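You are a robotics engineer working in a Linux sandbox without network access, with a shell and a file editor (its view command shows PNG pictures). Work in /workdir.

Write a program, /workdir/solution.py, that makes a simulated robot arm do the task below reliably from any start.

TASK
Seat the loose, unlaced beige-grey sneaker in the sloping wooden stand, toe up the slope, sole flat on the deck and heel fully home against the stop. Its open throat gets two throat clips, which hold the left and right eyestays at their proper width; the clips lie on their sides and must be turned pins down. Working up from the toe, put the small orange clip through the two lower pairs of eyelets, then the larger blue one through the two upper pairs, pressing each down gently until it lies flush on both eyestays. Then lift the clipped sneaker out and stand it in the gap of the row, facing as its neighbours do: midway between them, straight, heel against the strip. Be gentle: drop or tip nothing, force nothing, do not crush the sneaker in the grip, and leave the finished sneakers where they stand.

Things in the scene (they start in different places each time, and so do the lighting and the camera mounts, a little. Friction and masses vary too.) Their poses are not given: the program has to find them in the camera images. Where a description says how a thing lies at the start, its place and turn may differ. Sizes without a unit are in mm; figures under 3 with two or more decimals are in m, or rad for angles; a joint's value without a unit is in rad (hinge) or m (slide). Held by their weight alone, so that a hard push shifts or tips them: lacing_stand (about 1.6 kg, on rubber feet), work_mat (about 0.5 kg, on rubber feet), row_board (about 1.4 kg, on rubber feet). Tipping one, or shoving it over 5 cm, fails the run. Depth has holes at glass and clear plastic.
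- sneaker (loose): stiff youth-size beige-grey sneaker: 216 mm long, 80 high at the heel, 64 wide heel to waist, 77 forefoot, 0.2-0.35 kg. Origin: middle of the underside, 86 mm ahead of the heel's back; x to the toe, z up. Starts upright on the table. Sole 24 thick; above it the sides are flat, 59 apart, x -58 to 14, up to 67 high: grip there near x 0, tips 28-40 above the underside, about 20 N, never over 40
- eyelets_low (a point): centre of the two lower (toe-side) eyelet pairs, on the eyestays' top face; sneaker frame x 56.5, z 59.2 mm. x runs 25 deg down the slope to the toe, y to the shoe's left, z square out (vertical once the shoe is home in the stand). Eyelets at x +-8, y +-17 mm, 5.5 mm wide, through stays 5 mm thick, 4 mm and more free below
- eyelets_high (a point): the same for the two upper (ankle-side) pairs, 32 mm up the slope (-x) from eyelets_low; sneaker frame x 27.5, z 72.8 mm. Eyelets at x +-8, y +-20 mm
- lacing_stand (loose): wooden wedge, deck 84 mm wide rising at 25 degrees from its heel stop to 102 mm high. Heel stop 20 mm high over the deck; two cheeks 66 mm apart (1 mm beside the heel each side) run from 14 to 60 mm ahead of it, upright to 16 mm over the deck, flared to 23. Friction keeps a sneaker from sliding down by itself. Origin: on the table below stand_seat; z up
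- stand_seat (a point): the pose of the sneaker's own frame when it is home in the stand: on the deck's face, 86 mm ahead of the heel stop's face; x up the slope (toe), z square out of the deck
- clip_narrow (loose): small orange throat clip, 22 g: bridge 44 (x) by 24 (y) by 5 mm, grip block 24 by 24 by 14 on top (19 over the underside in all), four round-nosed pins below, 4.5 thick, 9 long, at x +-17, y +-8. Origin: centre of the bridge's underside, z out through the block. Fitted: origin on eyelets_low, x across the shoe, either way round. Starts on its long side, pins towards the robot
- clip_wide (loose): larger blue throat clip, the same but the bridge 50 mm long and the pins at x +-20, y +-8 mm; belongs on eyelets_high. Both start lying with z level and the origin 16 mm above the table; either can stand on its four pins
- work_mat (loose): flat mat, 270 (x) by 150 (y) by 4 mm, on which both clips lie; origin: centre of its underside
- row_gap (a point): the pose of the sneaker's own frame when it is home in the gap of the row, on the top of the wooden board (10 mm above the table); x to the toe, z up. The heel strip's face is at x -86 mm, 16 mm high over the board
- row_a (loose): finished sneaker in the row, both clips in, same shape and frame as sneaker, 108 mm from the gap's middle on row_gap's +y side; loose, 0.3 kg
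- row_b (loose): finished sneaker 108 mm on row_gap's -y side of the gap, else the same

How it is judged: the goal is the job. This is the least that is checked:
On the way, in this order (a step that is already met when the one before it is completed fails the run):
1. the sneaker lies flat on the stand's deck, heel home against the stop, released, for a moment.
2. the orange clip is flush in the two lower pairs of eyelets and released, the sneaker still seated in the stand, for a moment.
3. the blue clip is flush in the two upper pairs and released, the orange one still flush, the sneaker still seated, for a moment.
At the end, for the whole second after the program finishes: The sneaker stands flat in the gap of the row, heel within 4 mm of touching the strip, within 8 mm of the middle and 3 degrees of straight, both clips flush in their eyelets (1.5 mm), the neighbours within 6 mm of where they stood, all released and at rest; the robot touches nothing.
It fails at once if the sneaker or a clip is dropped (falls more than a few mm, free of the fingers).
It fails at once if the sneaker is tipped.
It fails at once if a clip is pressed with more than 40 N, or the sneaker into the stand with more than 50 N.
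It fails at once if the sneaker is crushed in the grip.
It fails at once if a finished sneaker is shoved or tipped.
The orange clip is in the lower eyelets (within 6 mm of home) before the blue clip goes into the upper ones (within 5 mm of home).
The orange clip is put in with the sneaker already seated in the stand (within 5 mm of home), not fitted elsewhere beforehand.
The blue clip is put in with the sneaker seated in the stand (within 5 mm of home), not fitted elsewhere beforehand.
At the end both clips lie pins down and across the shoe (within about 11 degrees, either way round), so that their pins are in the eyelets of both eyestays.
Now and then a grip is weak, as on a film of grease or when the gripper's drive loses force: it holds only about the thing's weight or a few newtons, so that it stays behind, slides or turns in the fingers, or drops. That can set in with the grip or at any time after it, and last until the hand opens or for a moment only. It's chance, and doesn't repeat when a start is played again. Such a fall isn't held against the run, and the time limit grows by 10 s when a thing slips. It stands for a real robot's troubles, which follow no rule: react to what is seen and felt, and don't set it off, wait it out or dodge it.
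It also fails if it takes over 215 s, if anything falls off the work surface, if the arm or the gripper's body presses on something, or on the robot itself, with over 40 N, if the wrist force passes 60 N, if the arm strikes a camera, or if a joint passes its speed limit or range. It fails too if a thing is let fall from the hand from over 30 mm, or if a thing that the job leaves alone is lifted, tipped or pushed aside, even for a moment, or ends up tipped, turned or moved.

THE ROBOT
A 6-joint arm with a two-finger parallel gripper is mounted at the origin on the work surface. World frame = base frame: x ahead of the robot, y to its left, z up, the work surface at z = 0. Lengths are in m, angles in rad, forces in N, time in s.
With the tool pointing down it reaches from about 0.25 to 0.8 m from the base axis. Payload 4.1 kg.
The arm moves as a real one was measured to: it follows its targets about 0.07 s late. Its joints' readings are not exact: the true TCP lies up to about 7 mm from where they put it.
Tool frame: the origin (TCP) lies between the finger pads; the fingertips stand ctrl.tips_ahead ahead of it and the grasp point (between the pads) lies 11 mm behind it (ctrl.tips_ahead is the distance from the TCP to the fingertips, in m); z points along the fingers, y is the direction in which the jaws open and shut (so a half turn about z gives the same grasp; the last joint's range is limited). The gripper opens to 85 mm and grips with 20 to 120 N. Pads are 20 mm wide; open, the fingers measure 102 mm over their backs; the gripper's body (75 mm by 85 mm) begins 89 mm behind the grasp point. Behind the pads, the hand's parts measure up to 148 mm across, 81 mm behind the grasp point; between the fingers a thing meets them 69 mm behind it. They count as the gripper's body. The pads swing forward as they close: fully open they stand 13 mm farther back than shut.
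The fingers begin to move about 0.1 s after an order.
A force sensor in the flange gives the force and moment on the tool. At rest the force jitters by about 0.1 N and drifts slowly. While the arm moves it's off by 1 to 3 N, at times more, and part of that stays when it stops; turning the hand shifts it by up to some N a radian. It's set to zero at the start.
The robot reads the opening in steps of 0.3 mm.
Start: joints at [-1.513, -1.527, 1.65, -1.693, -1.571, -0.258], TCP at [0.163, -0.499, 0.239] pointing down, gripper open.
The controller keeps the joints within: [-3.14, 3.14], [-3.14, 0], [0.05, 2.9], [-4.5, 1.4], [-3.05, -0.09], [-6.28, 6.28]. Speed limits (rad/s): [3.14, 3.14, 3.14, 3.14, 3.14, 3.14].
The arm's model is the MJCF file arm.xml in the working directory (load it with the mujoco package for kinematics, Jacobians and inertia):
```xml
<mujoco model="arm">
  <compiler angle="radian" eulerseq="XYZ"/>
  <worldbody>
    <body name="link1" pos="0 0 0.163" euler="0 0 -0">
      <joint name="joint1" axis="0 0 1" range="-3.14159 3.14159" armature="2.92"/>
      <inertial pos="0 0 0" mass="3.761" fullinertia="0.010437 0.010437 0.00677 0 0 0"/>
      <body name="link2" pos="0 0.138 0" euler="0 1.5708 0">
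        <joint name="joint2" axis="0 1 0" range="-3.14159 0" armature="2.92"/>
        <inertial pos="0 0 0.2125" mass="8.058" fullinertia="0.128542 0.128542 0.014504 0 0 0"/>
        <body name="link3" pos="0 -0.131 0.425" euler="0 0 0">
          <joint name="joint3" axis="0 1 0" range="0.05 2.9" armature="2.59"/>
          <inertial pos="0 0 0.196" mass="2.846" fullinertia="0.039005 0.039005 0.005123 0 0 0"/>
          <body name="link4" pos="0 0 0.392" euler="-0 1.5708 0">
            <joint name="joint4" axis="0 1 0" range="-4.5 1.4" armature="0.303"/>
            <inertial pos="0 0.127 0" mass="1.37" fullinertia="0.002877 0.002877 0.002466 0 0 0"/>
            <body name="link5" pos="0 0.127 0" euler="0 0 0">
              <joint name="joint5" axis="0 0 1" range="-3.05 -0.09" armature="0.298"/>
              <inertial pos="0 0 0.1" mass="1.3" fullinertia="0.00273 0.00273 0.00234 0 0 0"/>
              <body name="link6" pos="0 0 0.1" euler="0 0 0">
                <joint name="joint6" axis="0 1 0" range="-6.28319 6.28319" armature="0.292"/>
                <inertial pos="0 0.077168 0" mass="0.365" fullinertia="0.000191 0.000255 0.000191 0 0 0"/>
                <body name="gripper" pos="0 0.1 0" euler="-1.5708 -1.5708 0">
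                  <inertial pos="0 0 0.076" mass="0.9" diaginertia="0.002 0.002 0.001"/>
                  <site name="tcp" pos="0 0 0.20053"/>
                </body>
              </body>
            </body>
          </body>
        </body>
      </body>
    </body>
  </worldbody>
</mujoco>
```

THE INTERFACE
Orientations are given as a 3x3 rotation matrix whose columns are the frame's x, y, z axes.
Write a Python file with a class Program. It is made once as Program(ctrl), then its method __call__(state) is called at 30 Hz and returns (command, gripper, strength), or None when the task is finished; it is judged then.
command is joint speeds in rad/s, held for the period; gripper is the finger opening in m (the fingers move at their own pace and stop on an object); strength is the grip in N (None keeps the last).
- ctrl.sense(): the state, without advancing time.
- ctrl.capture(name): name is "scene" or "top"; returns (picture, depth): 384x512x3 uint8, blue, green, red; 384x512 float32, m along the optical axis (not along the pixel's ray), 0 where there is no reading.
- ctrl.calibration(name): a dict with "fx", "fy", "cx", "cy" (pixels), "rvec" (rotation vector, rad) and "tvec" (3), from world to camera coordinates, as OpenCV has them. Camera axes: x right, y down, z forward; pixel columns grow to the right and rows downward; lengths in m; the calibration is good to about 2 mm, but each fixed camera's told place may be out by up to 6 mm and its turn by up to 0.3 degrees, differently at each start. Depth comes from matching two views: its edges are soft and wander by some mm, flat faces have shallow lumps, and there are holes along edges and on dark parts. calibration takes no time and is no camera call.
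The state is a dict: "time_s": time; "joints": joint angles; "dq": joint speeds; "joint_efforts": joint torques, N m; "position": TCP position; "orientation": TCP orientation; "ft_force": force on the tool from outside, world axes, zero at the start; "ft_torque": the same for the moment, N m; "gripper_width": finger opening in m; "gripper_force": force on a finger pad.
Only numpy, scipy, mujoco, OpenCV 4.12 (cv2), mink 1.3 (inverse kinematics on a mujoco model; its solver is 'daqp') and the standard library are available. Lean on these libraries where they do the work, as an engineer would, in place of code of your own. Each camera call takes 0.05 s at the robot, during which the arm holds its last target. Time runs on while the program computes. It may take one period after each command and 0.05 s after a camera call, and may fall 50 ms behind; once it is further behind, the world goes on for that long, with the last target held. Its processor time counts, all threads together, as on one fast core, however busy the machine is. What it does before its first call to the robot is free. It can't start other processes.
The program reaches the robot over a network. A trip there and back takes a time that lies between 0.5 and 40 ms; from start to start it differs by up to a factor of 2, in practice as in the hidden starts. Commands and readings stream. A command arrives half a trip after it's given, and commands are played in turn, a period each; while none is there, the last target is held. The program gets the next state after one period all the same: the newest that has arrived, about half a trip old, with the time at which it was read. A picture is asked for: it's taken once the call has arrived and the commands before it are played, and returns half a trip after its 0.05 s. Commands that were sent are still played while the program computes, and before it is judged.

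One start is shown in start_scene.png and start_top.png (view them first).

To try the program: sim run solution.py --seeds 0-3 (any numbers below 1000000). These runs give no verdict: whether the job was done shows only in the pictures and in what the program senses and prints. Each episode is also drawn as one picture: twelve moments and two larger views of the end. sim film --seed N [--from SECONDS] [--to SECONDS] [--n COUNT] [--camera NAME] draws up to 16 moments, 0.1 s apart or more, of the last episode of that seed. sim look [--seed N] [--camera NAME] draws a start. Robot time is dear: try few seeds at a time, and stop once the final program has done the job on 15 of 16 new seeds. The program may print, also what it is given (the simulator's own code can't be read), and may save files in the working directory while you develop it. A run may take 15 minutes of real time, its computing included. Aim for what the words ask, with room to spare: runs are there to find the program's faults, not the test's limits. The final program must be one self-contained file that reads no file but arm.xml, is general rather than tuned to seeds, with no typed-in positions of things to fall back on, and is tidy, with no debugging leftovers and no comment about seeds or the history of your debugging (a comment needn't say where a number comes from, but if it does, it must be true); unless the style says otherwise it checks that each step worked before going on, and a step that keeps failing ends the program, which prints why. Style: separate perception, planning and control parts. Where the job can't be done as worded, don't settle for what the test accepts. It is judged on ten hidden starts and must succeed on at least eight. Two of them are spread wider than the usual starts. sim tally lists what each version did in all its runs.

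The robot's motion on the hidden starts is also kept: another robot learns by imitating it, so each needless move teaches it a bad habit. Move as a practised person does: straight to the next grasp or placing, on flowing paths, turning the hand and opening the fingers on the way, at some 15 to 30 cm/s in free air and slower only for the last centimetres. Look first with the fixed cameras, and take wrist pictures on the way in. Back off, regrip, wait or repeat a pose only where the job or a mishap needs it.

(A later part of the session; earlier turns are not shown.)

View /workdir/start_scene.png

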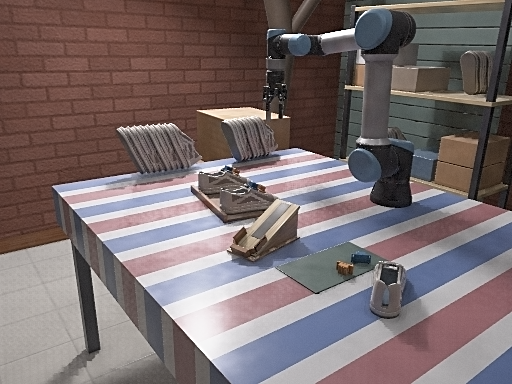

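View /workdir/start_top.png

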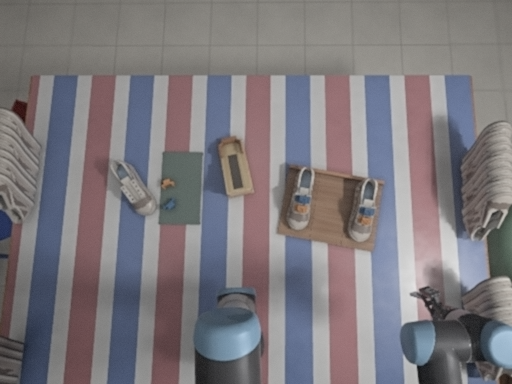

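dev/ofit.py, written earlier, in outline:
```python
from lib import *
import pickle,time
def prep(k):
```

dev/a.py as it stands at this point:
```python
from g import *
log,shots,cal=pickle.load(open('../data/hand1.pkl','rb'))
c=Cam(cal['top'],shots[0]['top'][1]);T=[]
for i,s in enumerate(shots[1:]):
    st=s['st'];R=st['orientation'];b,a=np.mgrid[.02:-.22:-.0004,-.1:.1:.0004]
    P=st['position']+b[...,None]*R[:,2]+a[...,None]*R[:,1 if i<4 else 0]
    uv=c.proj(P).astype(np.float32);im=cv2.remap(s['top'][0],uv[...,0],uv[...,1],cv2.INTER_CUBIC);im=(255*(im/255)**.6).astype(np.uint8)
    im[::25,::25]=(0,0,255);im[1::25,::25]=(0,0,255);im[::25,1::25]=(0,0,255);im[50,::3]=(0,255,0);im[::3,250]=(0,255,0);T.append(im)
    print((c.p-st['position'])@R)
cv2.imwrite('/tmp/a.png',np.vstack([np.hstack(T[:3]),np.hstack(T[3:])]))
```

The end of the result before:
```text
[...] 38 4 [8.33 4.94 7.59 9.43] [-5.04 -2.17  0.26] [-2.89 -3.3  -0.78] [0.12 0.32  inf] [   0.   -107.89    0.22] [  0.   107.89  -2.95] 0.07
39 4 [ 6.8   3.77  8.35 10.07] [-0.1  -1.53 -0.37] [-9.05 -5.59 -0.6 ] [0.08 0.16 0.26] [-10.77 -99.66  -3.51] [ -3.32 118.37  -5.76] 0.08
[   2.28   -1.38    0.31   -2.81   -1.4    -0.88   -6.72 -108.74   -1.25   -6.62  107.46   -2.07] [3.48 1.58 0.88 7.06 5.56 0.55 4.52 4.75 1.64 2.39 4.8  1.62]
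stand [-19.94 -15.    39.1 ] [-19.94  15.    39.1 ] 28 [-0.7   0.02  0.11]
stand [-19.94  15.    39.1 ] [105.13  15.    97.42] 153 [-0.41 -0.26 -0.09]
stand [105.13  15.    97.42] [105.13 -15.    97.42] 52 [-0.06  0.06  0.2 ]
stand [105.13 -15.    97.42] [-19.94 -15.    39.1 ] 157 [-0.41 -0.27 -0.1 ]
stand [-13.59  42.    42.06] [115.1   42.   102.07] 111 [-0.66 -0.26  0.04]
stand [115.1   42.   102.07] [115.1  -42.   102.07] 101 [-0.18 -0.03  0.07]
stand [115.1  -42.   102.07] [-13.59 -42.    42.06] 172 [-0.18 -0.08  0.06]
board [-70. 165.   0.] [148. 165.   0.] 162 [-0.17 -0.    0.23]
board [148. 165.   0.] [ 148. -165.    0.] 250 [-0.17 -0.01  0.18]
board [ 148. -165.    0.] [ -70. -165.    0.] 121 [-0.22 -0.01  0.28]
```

```bash
cd /workdir/dev; cat > a.py <<'E'
from ofit import *
G.update(t0=-26,t1=118,tw=15.5,d1=130,b1=141,bw=170)
O={'st':[],'ss':[],'b':[],'side':[]}
def ortho(cam,im,T,x0,x1,y,side=False):
    b,a=np.mgrid[y:-y:-.0005,x0:x1:.0005];P=np.dstack([a,b,0*a]) if not side else np.dstack([a,0*a-.042,b]);uv=np.float32(cam.project(apply(T,P)));return cv2.remap(np.float32(im),uv[...,0],uv[...,1],cv2.INTER_CUBIC)
for k in range(40):
    cams,pics=prep(k);top=cams['top'];sc=cams['scene']
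    th=sorted(raised_things(top,pics['top'].depth),key=lambda p:-p[:,1].mean())
    fs=[fit_heights(p,m,z) for p,m,z in zip(th,(SNEAKER_HEIGHT,STAND_HEIGHT,SNEAKER_HEIGHT,SNEAKER_HEIGHT),(0,0,.01,.01))]
    S,e1=fit_edges(top,pics['top'].colour,fs[1][0],stand_edges()[:4],(3,2,1.5))
    S2,e2=fit_edges(sc,pics['scene'].colour,S,stand_edges(),(4,2,1.5))
    a,b=fs[2][0],fs[3][0];dd=a[:3,3]-b[:3,3];B0=planar(*(a[:2,3]+b[:2,3])/2,np.arctan2(dd[1],dd[0])+np.pi/2,.01)
    B,e3=fit_edges(top,pics['top'].colour,B0,board_edges())
    O['st'].append(ortho(top,pics['top'].colour,S@STAND_TO_SEAT,-.13,.17,.07));O['ss'].append(ortho(sc,pics['scene'].colour,S2@STAND_TO_SEAT,-.13,.17,.07));O['b'].append(ortho(top,pics['top'].colour,B,-.13,.17,.21))
    O['side'].append(ortho(sc,pics['scene'].colour,S2@STAND_TO_SEAT,-.13,.17,.07,True))
M={n:np.mean(O[n],0) for n in O}
def peaks(prof,x0,s):
    g=np.linalg.norm(prof[2:]-prof[:-2],axis=1);return [(round(x0+s*(i+1)*.5,1),round(float(g[i]),1)) for i in range(1,len(g)-1) if g[i]>g[i-1] and g[i]>g[i+1] and g[i]>1.2]
for n in('st','ss'):
    print(n,peaks(M[n][130:150].mean(0),-130,1));print(peaks(M[n][:,300:460].mean(1),70,-1))
print(peaks(M['b'][340:500].mean(0),-130,1));print(peaks(M['b'][:,200:500].mean(1),210,-1))
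im=np.hstack([np.vstack([M['st'],M['ss'],M['side']]),M['b']])*1.3;im[:,260]=0;im[:,860]=0
cv2.imwrite('/tmp/a.png',np.uint8(im.clip(0,255)))
E
python a.py
```

View /tmp/a.png

```text
st [(-116.0, 4.6), (-99.0, 4.7), (-85.0, 9.5), (-70.0, 1.7), (-30.0, 12.8), (120.0, 14.7), (131.0, 8.8), (134.5, 8.6), (146.5, 2.0), (150.0, 2.7), (153.0, 2.5), (154.0, 2.5), (156.5, 2.5), (161.5, 1.7), (164.5, 1.6)]
[(57.0, 2.1), (43.5, 5.8), (23.5, 1.8), (16.0, 21.3), (8.5, 1.7), (-9.5, 2.0), (-16.0, 22.7), (-24.0, 1.6), (-34.5, 1.8), (-42.5, 19.9), (-51.0, 2.7)]
ss [(-124.5, 1.5), (-119.0, 3.0), (-109.5, 6.1), (-100.0, 19.0), (-94.0, 4.1), (-83.0, 11.2), (-76.0, 7.5), (-73.5, 7.0), (-69.0, 9.4), (-56.5, 2.7), (-51.0, 1.2), (-47.5, 3.4), (-45.0, 2.2), (-42.0, 2.7), (-37.5, 4.5), (-32.5, 5.0), (-27.5, 21.3), (-21.5, 2.3), (-20.5, 2.3), (-14.0, 3.2), (-10.0, 1.6), (115.5, 3.3), (121.5, 28.2), (130.0, 12.0), (139.5, 2.7), (154.5, 2.0), (161.5, 1.4), (166.0, 2.3)]
[(49.0, 3.1), (42.0, 26.8), (36.0, 4.4), (22.5, 5.4), (16.0, 27.0), (10.0, 4.4), (-11.5, 8.3), (-17.5, 32.0), (-23.0, 4.2), (-35.5, 6.1), (-42.0, 47.9), (-48.0, 6.2), (-53.5, 2.5), (-63.0, 2.0)]
[(-111.0, 2.7), (-107.0, 3.0), (-88.5, 6.3), (-77.5, 4.0), (151.0, 1.5), (163.0, 4.3)]
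[(170.5, 5.2), (155.0, 1.6), (121.5, 2.7), (96.0, 3.7), (76.5, 4.5), (63.5, 1.9), (53.5, 2.9), (41.5, 1.5), (37.5, 1.6), (34.5, 1.6), (31.0, 1.6), (-51.5, 2.3), (-68.5, 3.6), (-90.5, 1.4), (-108.5, 1.7), (-124.5, 2.2), (-140.5, 3.5), (-154.0, 1.3), (-157.5, 1.4), (-174.5, 3.3), (-183.5, 2.3), (-190.0, 2.0), (-198.0, 1.5), (-202.5, 1.5), (-204.0, 1.5), (-206.5, 1.5)]
```

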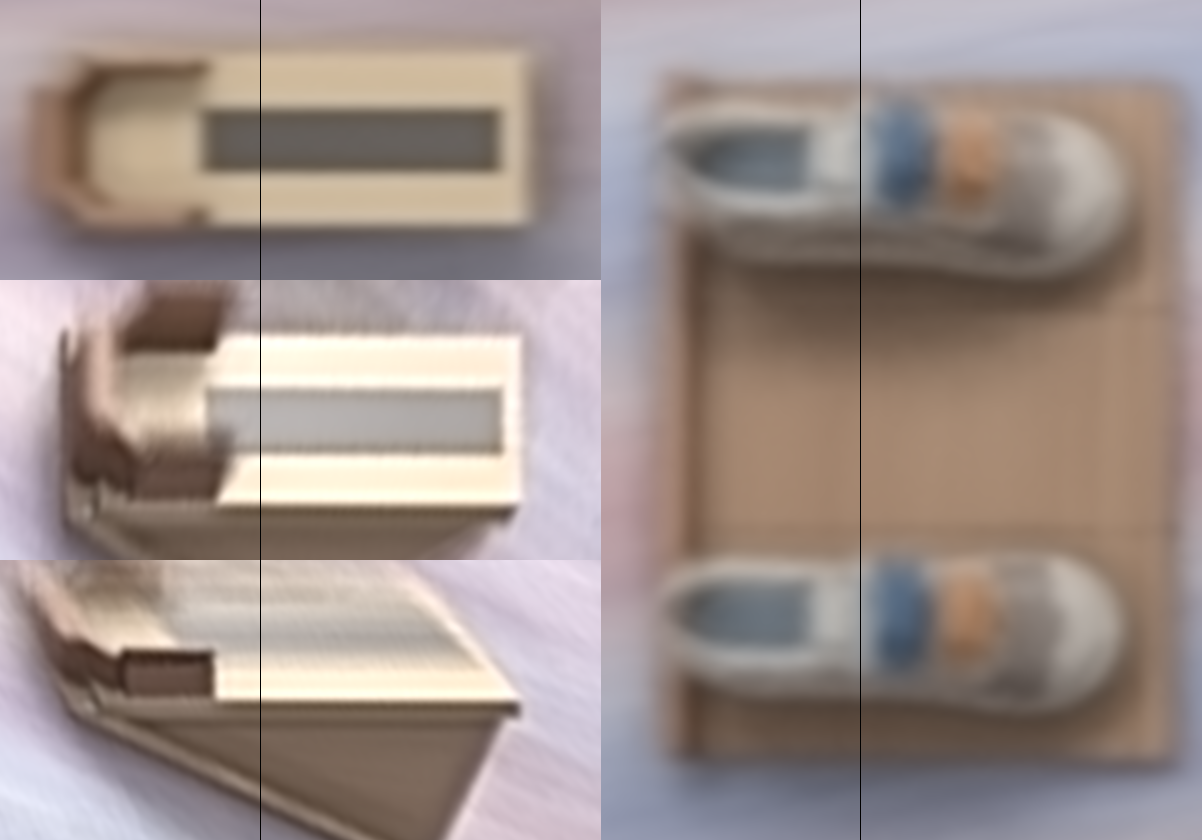

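```bash
cd /workdir/dev; sed -i 's/^G = dict.*/G = dict(t0=-30., t1=120., tw=16., d1=131., dw=42., b0=-92., b1=160., bw=172.)/' s1_geom.py; cat s1_geom.py s2_cam.py s2b_obj.py s3_arm.py > lib.py; python ofit.py | tail -30;  cat > a.py <<'E'
from ofit import *
R=[];tiles=[];ACC=[];ACS=[]
for k in range(40):
    cams,pics=prep(k);top=cams['top'];sc=cams['scene']
    th=sorted(raised_things(top,pics['top'].depth),key=lambda p:-p[:,1].mean())
    fs=[fit_heights(p,m,z) for p,m,z in zip(th,(SNEAKER_HEIGHT,STAND_HEIGHT,SNEAKER_HEIGHT,SNEAKER_HEIGHT),(0,0,.01,.01))]
    S,e1=fit_edges(top,pics['top'].colour,fs[1][0],stand_edges(),(3,2,1.5))
    S2,e2=fit_edges(sc,pics['scene'].colour,S,stand_edges(),(5,2,1.5))
    a,b=fs[2][0],fs[3][0];dd=a[:3,3]-b[:3,3];B0=planar(*(a[:2,3]+b[:2,3])/2,np.arctan2(dd[1],dd[0])+np.pi/2,.01)
    B,e3=fit_edges(top,pics['top'].colour,B0,board_edges())
    r=[]
    for c,T,n in((top,S,'top'),(sc,S2,'scene')):
        P=apply(inverse(T@STAND_TO_SEAT),c.cloud(pics[n].depth).reshape(-1,3));P=P[(abs(P[:,0]-.05)<.06)&(abs(P[:,1])<.028)&(abs(P[:,2])<.02)];r.append(np.median(P[:,2])*1000)
    for y in(.108,-.108):
        for clip in(ORANGE,BLUE):
            T=B@pose((0,y,0))@clip.home@pose(rotvec=np.pi/2*Z);v=ClipView(top,pics['top'].colour,clip,T)
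            x,c=refine(lambda x:v.errors(planar_change(T,(*x,0))),np.array([.001,.001]),12);r+=list(B[:2,:2].T@x*1000)
    t=time.time();D=[]
    for clip in(ORANGE,BLUE):
        cl=top.cloud(pics['top'].depth);al=within_reach(cl)&(cl[...,2]<.04)&(cl[...,1]>S[1,3]+.06)&(pics['top'].depth>0)
        px=find_blob(top,pics['top'],clip,al);p=top.on_plane(px,.02)
        mk=lambda yaw:on_side(p[0]-.007*np.cos(yaw),p[1]-.007*np.sin(yaw),yaw,.004)
        v=ClipView(top,pics['top'].colour,clip,mk(0))
        T=min((mk(y) for y in np.arange(24)*15*DEG),key=lambda T:(v.errors(T)**2).sum())
        v=ClipView(top,pics['top'].colour,clip,T)
        x,c=refine(lambda x:v.errors(planar_change(T,x)),np.array([.001,.001,.05]));T=planar_change(T,x)
        T2=shifted(T,S2[:3,3]-S[:3,3]);v2=ClipView(sc,pics['scene'].colour,clip,T2)
        x,c=refine(lambda x:v2.errors(planar_change(T2,x)),np.array([.0015,.0015,.05]),10);T2=planar_change(T2,x)
        D+=[*T[:2,3]*1000,np.arctan2(T[1,2],T[0,2])/DEG,*(T2-T)[:2,3]*1000,(heading(T2)-heading(T))/DEG]
        for c,n,TT in((top,'top',T),(sc,'scene',T2)):
            u=c.project(TT[:3,3]).astype(int)-12;im=cv2.resize(np.uint8(pics[n].colour[u[1]:u[1]+25,u[0]:u[0]+25]),None,fx=6,fy=6,interpolation=cv2.INTER_CUBIC)
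            for f,l in clip_faces(c,clip,TT)[-6:]:cv2.polylines(im,[cv2.convexHull(np.int32((c.project(f)-u+.5)*6))],True,(255,255,255))
            tiles.append(im)
    print(k,np.array(r).round(1),(S2-S)[:2,3]*1000,np.array(D).round(1),round(time.time()-t,2));R.append(r)
print(np.median(R,0),np.std(R,0))
cv2.imwrite('/tmp/a.png',np.vstack([np.hstack(tiles[i:i+12]) for i in range(0,96,12)]))
E
python a.py
```

View /tmp/a.png

```text
21 4 [6.98 4.66 8.42 8.84] [ 1.8  -1.85  0.77] [ 5.84  1.95 -1.24] [0.07 0.27 0.23] [  -0.83 -102.78   -0.49] [  1.48 110.72  -1.38] 0.08
22 4 [7.9  4.85 8.35 9.61] [ 1.47 -3.99  0.88] [-11.57 -10.08  -1.14] [0.1  0.09 0.14] [  -1.45 -104.64   -1.76] [ -2.27 111.06  -2.86] 0.08
23 4 [8.58 5.86 8.08 9.12] [-0.96  1.31 -0.07] [ 4.72 -6.61 -0.64] [0.11 0.13 0.23] [  -2.52 -105.71   -0.54] [ -0.93 111.59  -0.61] 0.08
24 4 [ 6.92  5.43  8.07 10.51] [-0.62 -0.3  -0.43] [ 1.06  3.09 -0.33] [0.07 0.22 0.16] [  -0.26 -109.06   -1.39] [ -1.39 106.65  -2.7 ] 0.08
25 4 [7.82 4.35 8.56 8.65] [-2.16 -2.22  0.25] [-5.19  0.82 -0.75] [0.07 0.13 0.24] [  -1.32 -105.59    0.05] [ -1.46 112.88  -1.79] 0.08
26 4 [6.3  6.05 7.4  8.96] [ 1.21 -0.5   1.89] [-1.42  0.44 -1.08] [0.1  0.1  0.11] [  -2.1  -108.1    -0.56] [ -2.43 107.01  -2.97] 0.07
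27 4 [6.95 4.69 6.31 8.71] [0.43 0.65 0.31] [-0.16  1.11 -2.07] [0.08 0.09 0.15] [  -2.8  -102.67   -0.55] [  1.37 112.89  -1.83] 0.08
28 4 [ 7.14  4.48  8.54 11.04] [ 0.33 -3.49  1.01] [-6.69 -1.84 -1.47] [0.12 0.11 0.17] [   3.05 -106.39   -2.14] [  5.12 108.51  -2.84] 0.08
29 4 [9.17 6.11 8.07 8.62] [ 2.4  -1.37  1.29] [-2.92  1.54 -0.67] [0.09 0.1  0.22] [   5.49 -109.3     0.84] [ -0.55 106.71  -0.28] 0.08
30 4 [7.23 4.53 7.68 9.36] [-0.38 -1.75  0.24] [ -8.62 -10.61  -1.76] [0.12 0.1  0.13] [  -1.72 -103.75   -1.85] [ -0.76 112.51  -3.05] 0.08
31 4 [10.59  3.86  8.4   8.79] [-3.83 -2.53  0.13] [-10.1   -1.7   -0.67] [0.09 0.13 0.12] [   2.16 -110.06   -0.43] [ -0.2  105.81  -1.29] 0.08
32 4 [7.41 4.99 8.03 9.5 ] [ 0.73 -2.36 -0.44] [-3.43 -4.23 -0.8 ] [0.17 0.1  0.27] [  -0.6  -105.28   -4.41] [  9.58 110.78  -5.9 ] 0.08
33 4 [7.19 6.39 7.39 8.76] [ 1.41 -2.25  1.42] [ 8.41  3.44 -0.73] [0.12 0.16 0.24] [  -0.41 -103.62   -0.13] [ -0.05 111.8   -1.13] 0.08
34 4 [6.73 4.65 7.05 9.09] [ 1.47 -1.76  0.04] [-8.56  2.12 -1.04] [0.08 0.09 0.16] [  -2.35 -108.53   -1.65] [ -3.74 106.23  -0.98] 0.08
35 4 [5.38 4.4  7.94 9.44] [-1.34 -0.97 -0.44] [-2.93  2.99 -1.34] [0.06 0.25 0.15] [  -0.65 -108.89   -1.71] [ -0.08 107.83  -2.11] 0.08
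36 4 [6.9  4.49 8.91 9.99] [ 1.02 -1.75  0.02] [ 2.56 -8.73 -1.1 ] [0.06 0.13 0.14] [  -1.48 -104.73   -1.81] [ -0.99 110.55  -4.12] 0.08
37 4 [6.77 5.9  8.48 9.87] [1.91 0.6  0.72] [ 2.93 -7.19 -1.37] [0.05 0.18 0.1 ] [  -1.84 -109.1    -1.77] [ -1.5  106.32  -2.47] 0.08
38 4 [8.33 4.94 7.59 9.43] [ 1.1  -2.14  0.47] [-3.27 -1.26 -1.09] [0.06 0.16 0.19] [   3.95 -106.65    0.68] [  2.2  109.12  -2.48] 0.07
39 4 [ 6.8   3.77  8.35 10.07] [-3.44 -0.87 -0.41] [-11.42  -8.7   -1.26] [0.11 0.06 0.17] [  -0.34 -115.89   -1.6 ] [ -0.16 102.28  -3.85] 0.08
[   0.35   -1.19    0.57   -2.92   -0.83   -1.08   -0.7  -106.16   -1.43   -0.51  109.84   -2.08] [1.68 1.52 0.74 5.95 5.28 0.45 2.34 2.92 1.22 2.43 2.69 1.2 ]
stand [-27.19 -16.    35.72] [-27.19  16.    35.72] 73 [-0.01  0.07  0.17]
stand [-27.19  16.    35.72] [108.76  16.    99.11] 194 [-0.09 -0.    0.09]
stand [108.76  16.    99.11] [108.76 -16.    99.11] 70 [-0.01  0.14  0.26]
stand [108.76 -16.    99.11] [-27.19 -16.    35.72] 187 [-0.09  0.    0.11]
stand [-13.59  42.    42.06] [118.73  42.   103.76] 110 [-0.68 -0.25  0.11]
stand [118.73  42.   103.76] [118.73 -42.   103.76] 108 [-0.24 -0.04  0.1 ]
stand [118.73 -42.   103.76] [-13.59 -42.    42.06] 176 [-0.21 -0.08  0.05]
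board [-70. 172.   0.] [160. 172.   0.] 215 [-0.27 -0.02  0.17]
board [160. 172.   0.] [ 160. -172.    0.] 348 [-0.24  0.    0.38]
board [ 160. -172.    0.] [ -70. -172.    0.] 206 [-0.32 -0.02  0.19]
0 [-0.4  0.8  1.1  3.9 -2.6  2.6  1.4  5.4 -2.8  5.3] [-0.51 -1.4 ] [582.4 231.9 -32.1  -0.8  -0.6  -0.8 511.4 112.  -91.6   5.4   9.1 -27.7] 0.11
1 [ 0.8 -2.1  6.9  4.1  3.5  4.5  5.8  8.4  4.1  3.4] [13.03  3.09] [591.3 233.6  14.9  10.    1.5   0.1 235.9 392.6  76.5 -10.2   5.9   1.9] 0.11
2 [-0.  -0.3  2.7  2.6 -2.  -1.8  0.7  0.5 -1.9  2.8] [2.92 3.73] [584.4 207.3   0.8   2.8   4.2   1.6 502.8 216.2 126.7   1.5   2.8  13.2] 0.09
3 [ 0.7  1.9  1.4  1.9 -2.9 -0.5  1.1 -0.4 -1.9  0. ] [-3.87 -5.45] [ 431.8  271.    27.    -5.9   -5.7   -2.3  544.6  235.5 -111.1   -7.3   -7.6    2.2] 0.1
4 [ 1.  -9.2  2.4  0.5 -1.4 -0.2  2.5 -0.8 -1.3  0. ] [16.17 10.4 ] [644.5 228.7  -1.7   4.1  10.5   0.6 445.2 242.   42.5  -3.5   3.2  -7.8] 0.12
5 [ 1.8  0.6  6.   1.1  2.5 -0.6  4.9  0.5  3.   0.4] [ 3.56 -4.42] [625.5 222.2  -5.4   3.   -1.1  -1.2 658.4 390.5  75.   11.9   7.6 -10.4] 0.11
6 [ 0.5 -2.5 -0.9  5.9 -3.8  5.   0.3  5.1 -3.   2. ] [10.07  7.1 ] [548.8 196.1 -17.2   5.8   8.3   1.4 508.5 118.8  89.   26.1  24.8 -10.8] 0.12
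7 [ 0.9  0.6  0.1  6.3 -6.8  7.   0.6  6.1 -6.8  1.6] [ 5.96 -9.74] [505.9 272.1  42.3   5.   -8.9   0.7 269.8 395.   74.9  10.9  -1.4 -17.6] 0.1
8 [ 0.8 -1.6  1.4  0.3 -2.8 -0.4  2.1 -0.9 -2.7  0.1] [1.99 0.71] [574.4 200.1 -14.7   2.3   3.5   1.4 498.6 118.  105.   -1.5   1.7 330.2] 0.1
9 [ 0.3 -2.6  0.4  3.4 -1.6 -1.   3.3  1.8 -0.2  0.4] [-2.94 -1.29] [503.7 230.5  26.3  -5.9  -2.2  -1.1 502.  110.1  -0.2   8.9  16.2  35.4] 0.12
10 [ 0.7 -2.7  0.4  3.  -2.6  1.4  3.9  1.5  3.2  3.5] [15.58 -0.91] [ 548.9  237.    15.     8.9   -2.7    4.5  517.8  111.9 -120.    27.8   15.4   -7.1] 0.11
Traceback (most recent call last):
  File "/workdir/dev/a.py", line 31, in <module>
    u=c.project(TT[:3,3]).astype(int)-12;im=cv2.resize(np.uint8(pics[n].colour[u[1]:u[1]+25,u[0]:u[0]+25]),None,fx=6,fy=6,interpolation=cv2.INTER_CUBIC)
                                            ~~~~~~~~~~^^^^^^^^^^^^^^^^^^^^^^^^^^^^^^^^^^^^^^^^^^^^^^^^^^^^^^^^^^^^^^^^^^^^^^^^^^^^^^^^^^^^^^^^^^^^^^^^^^
cv2.error: OpenCV(4.12.0) /io/opencv/modules/imgproc/src/resize.cpp:4208: error: (-215:Assertion failed) !ssize.empty() in function 'resize'
```

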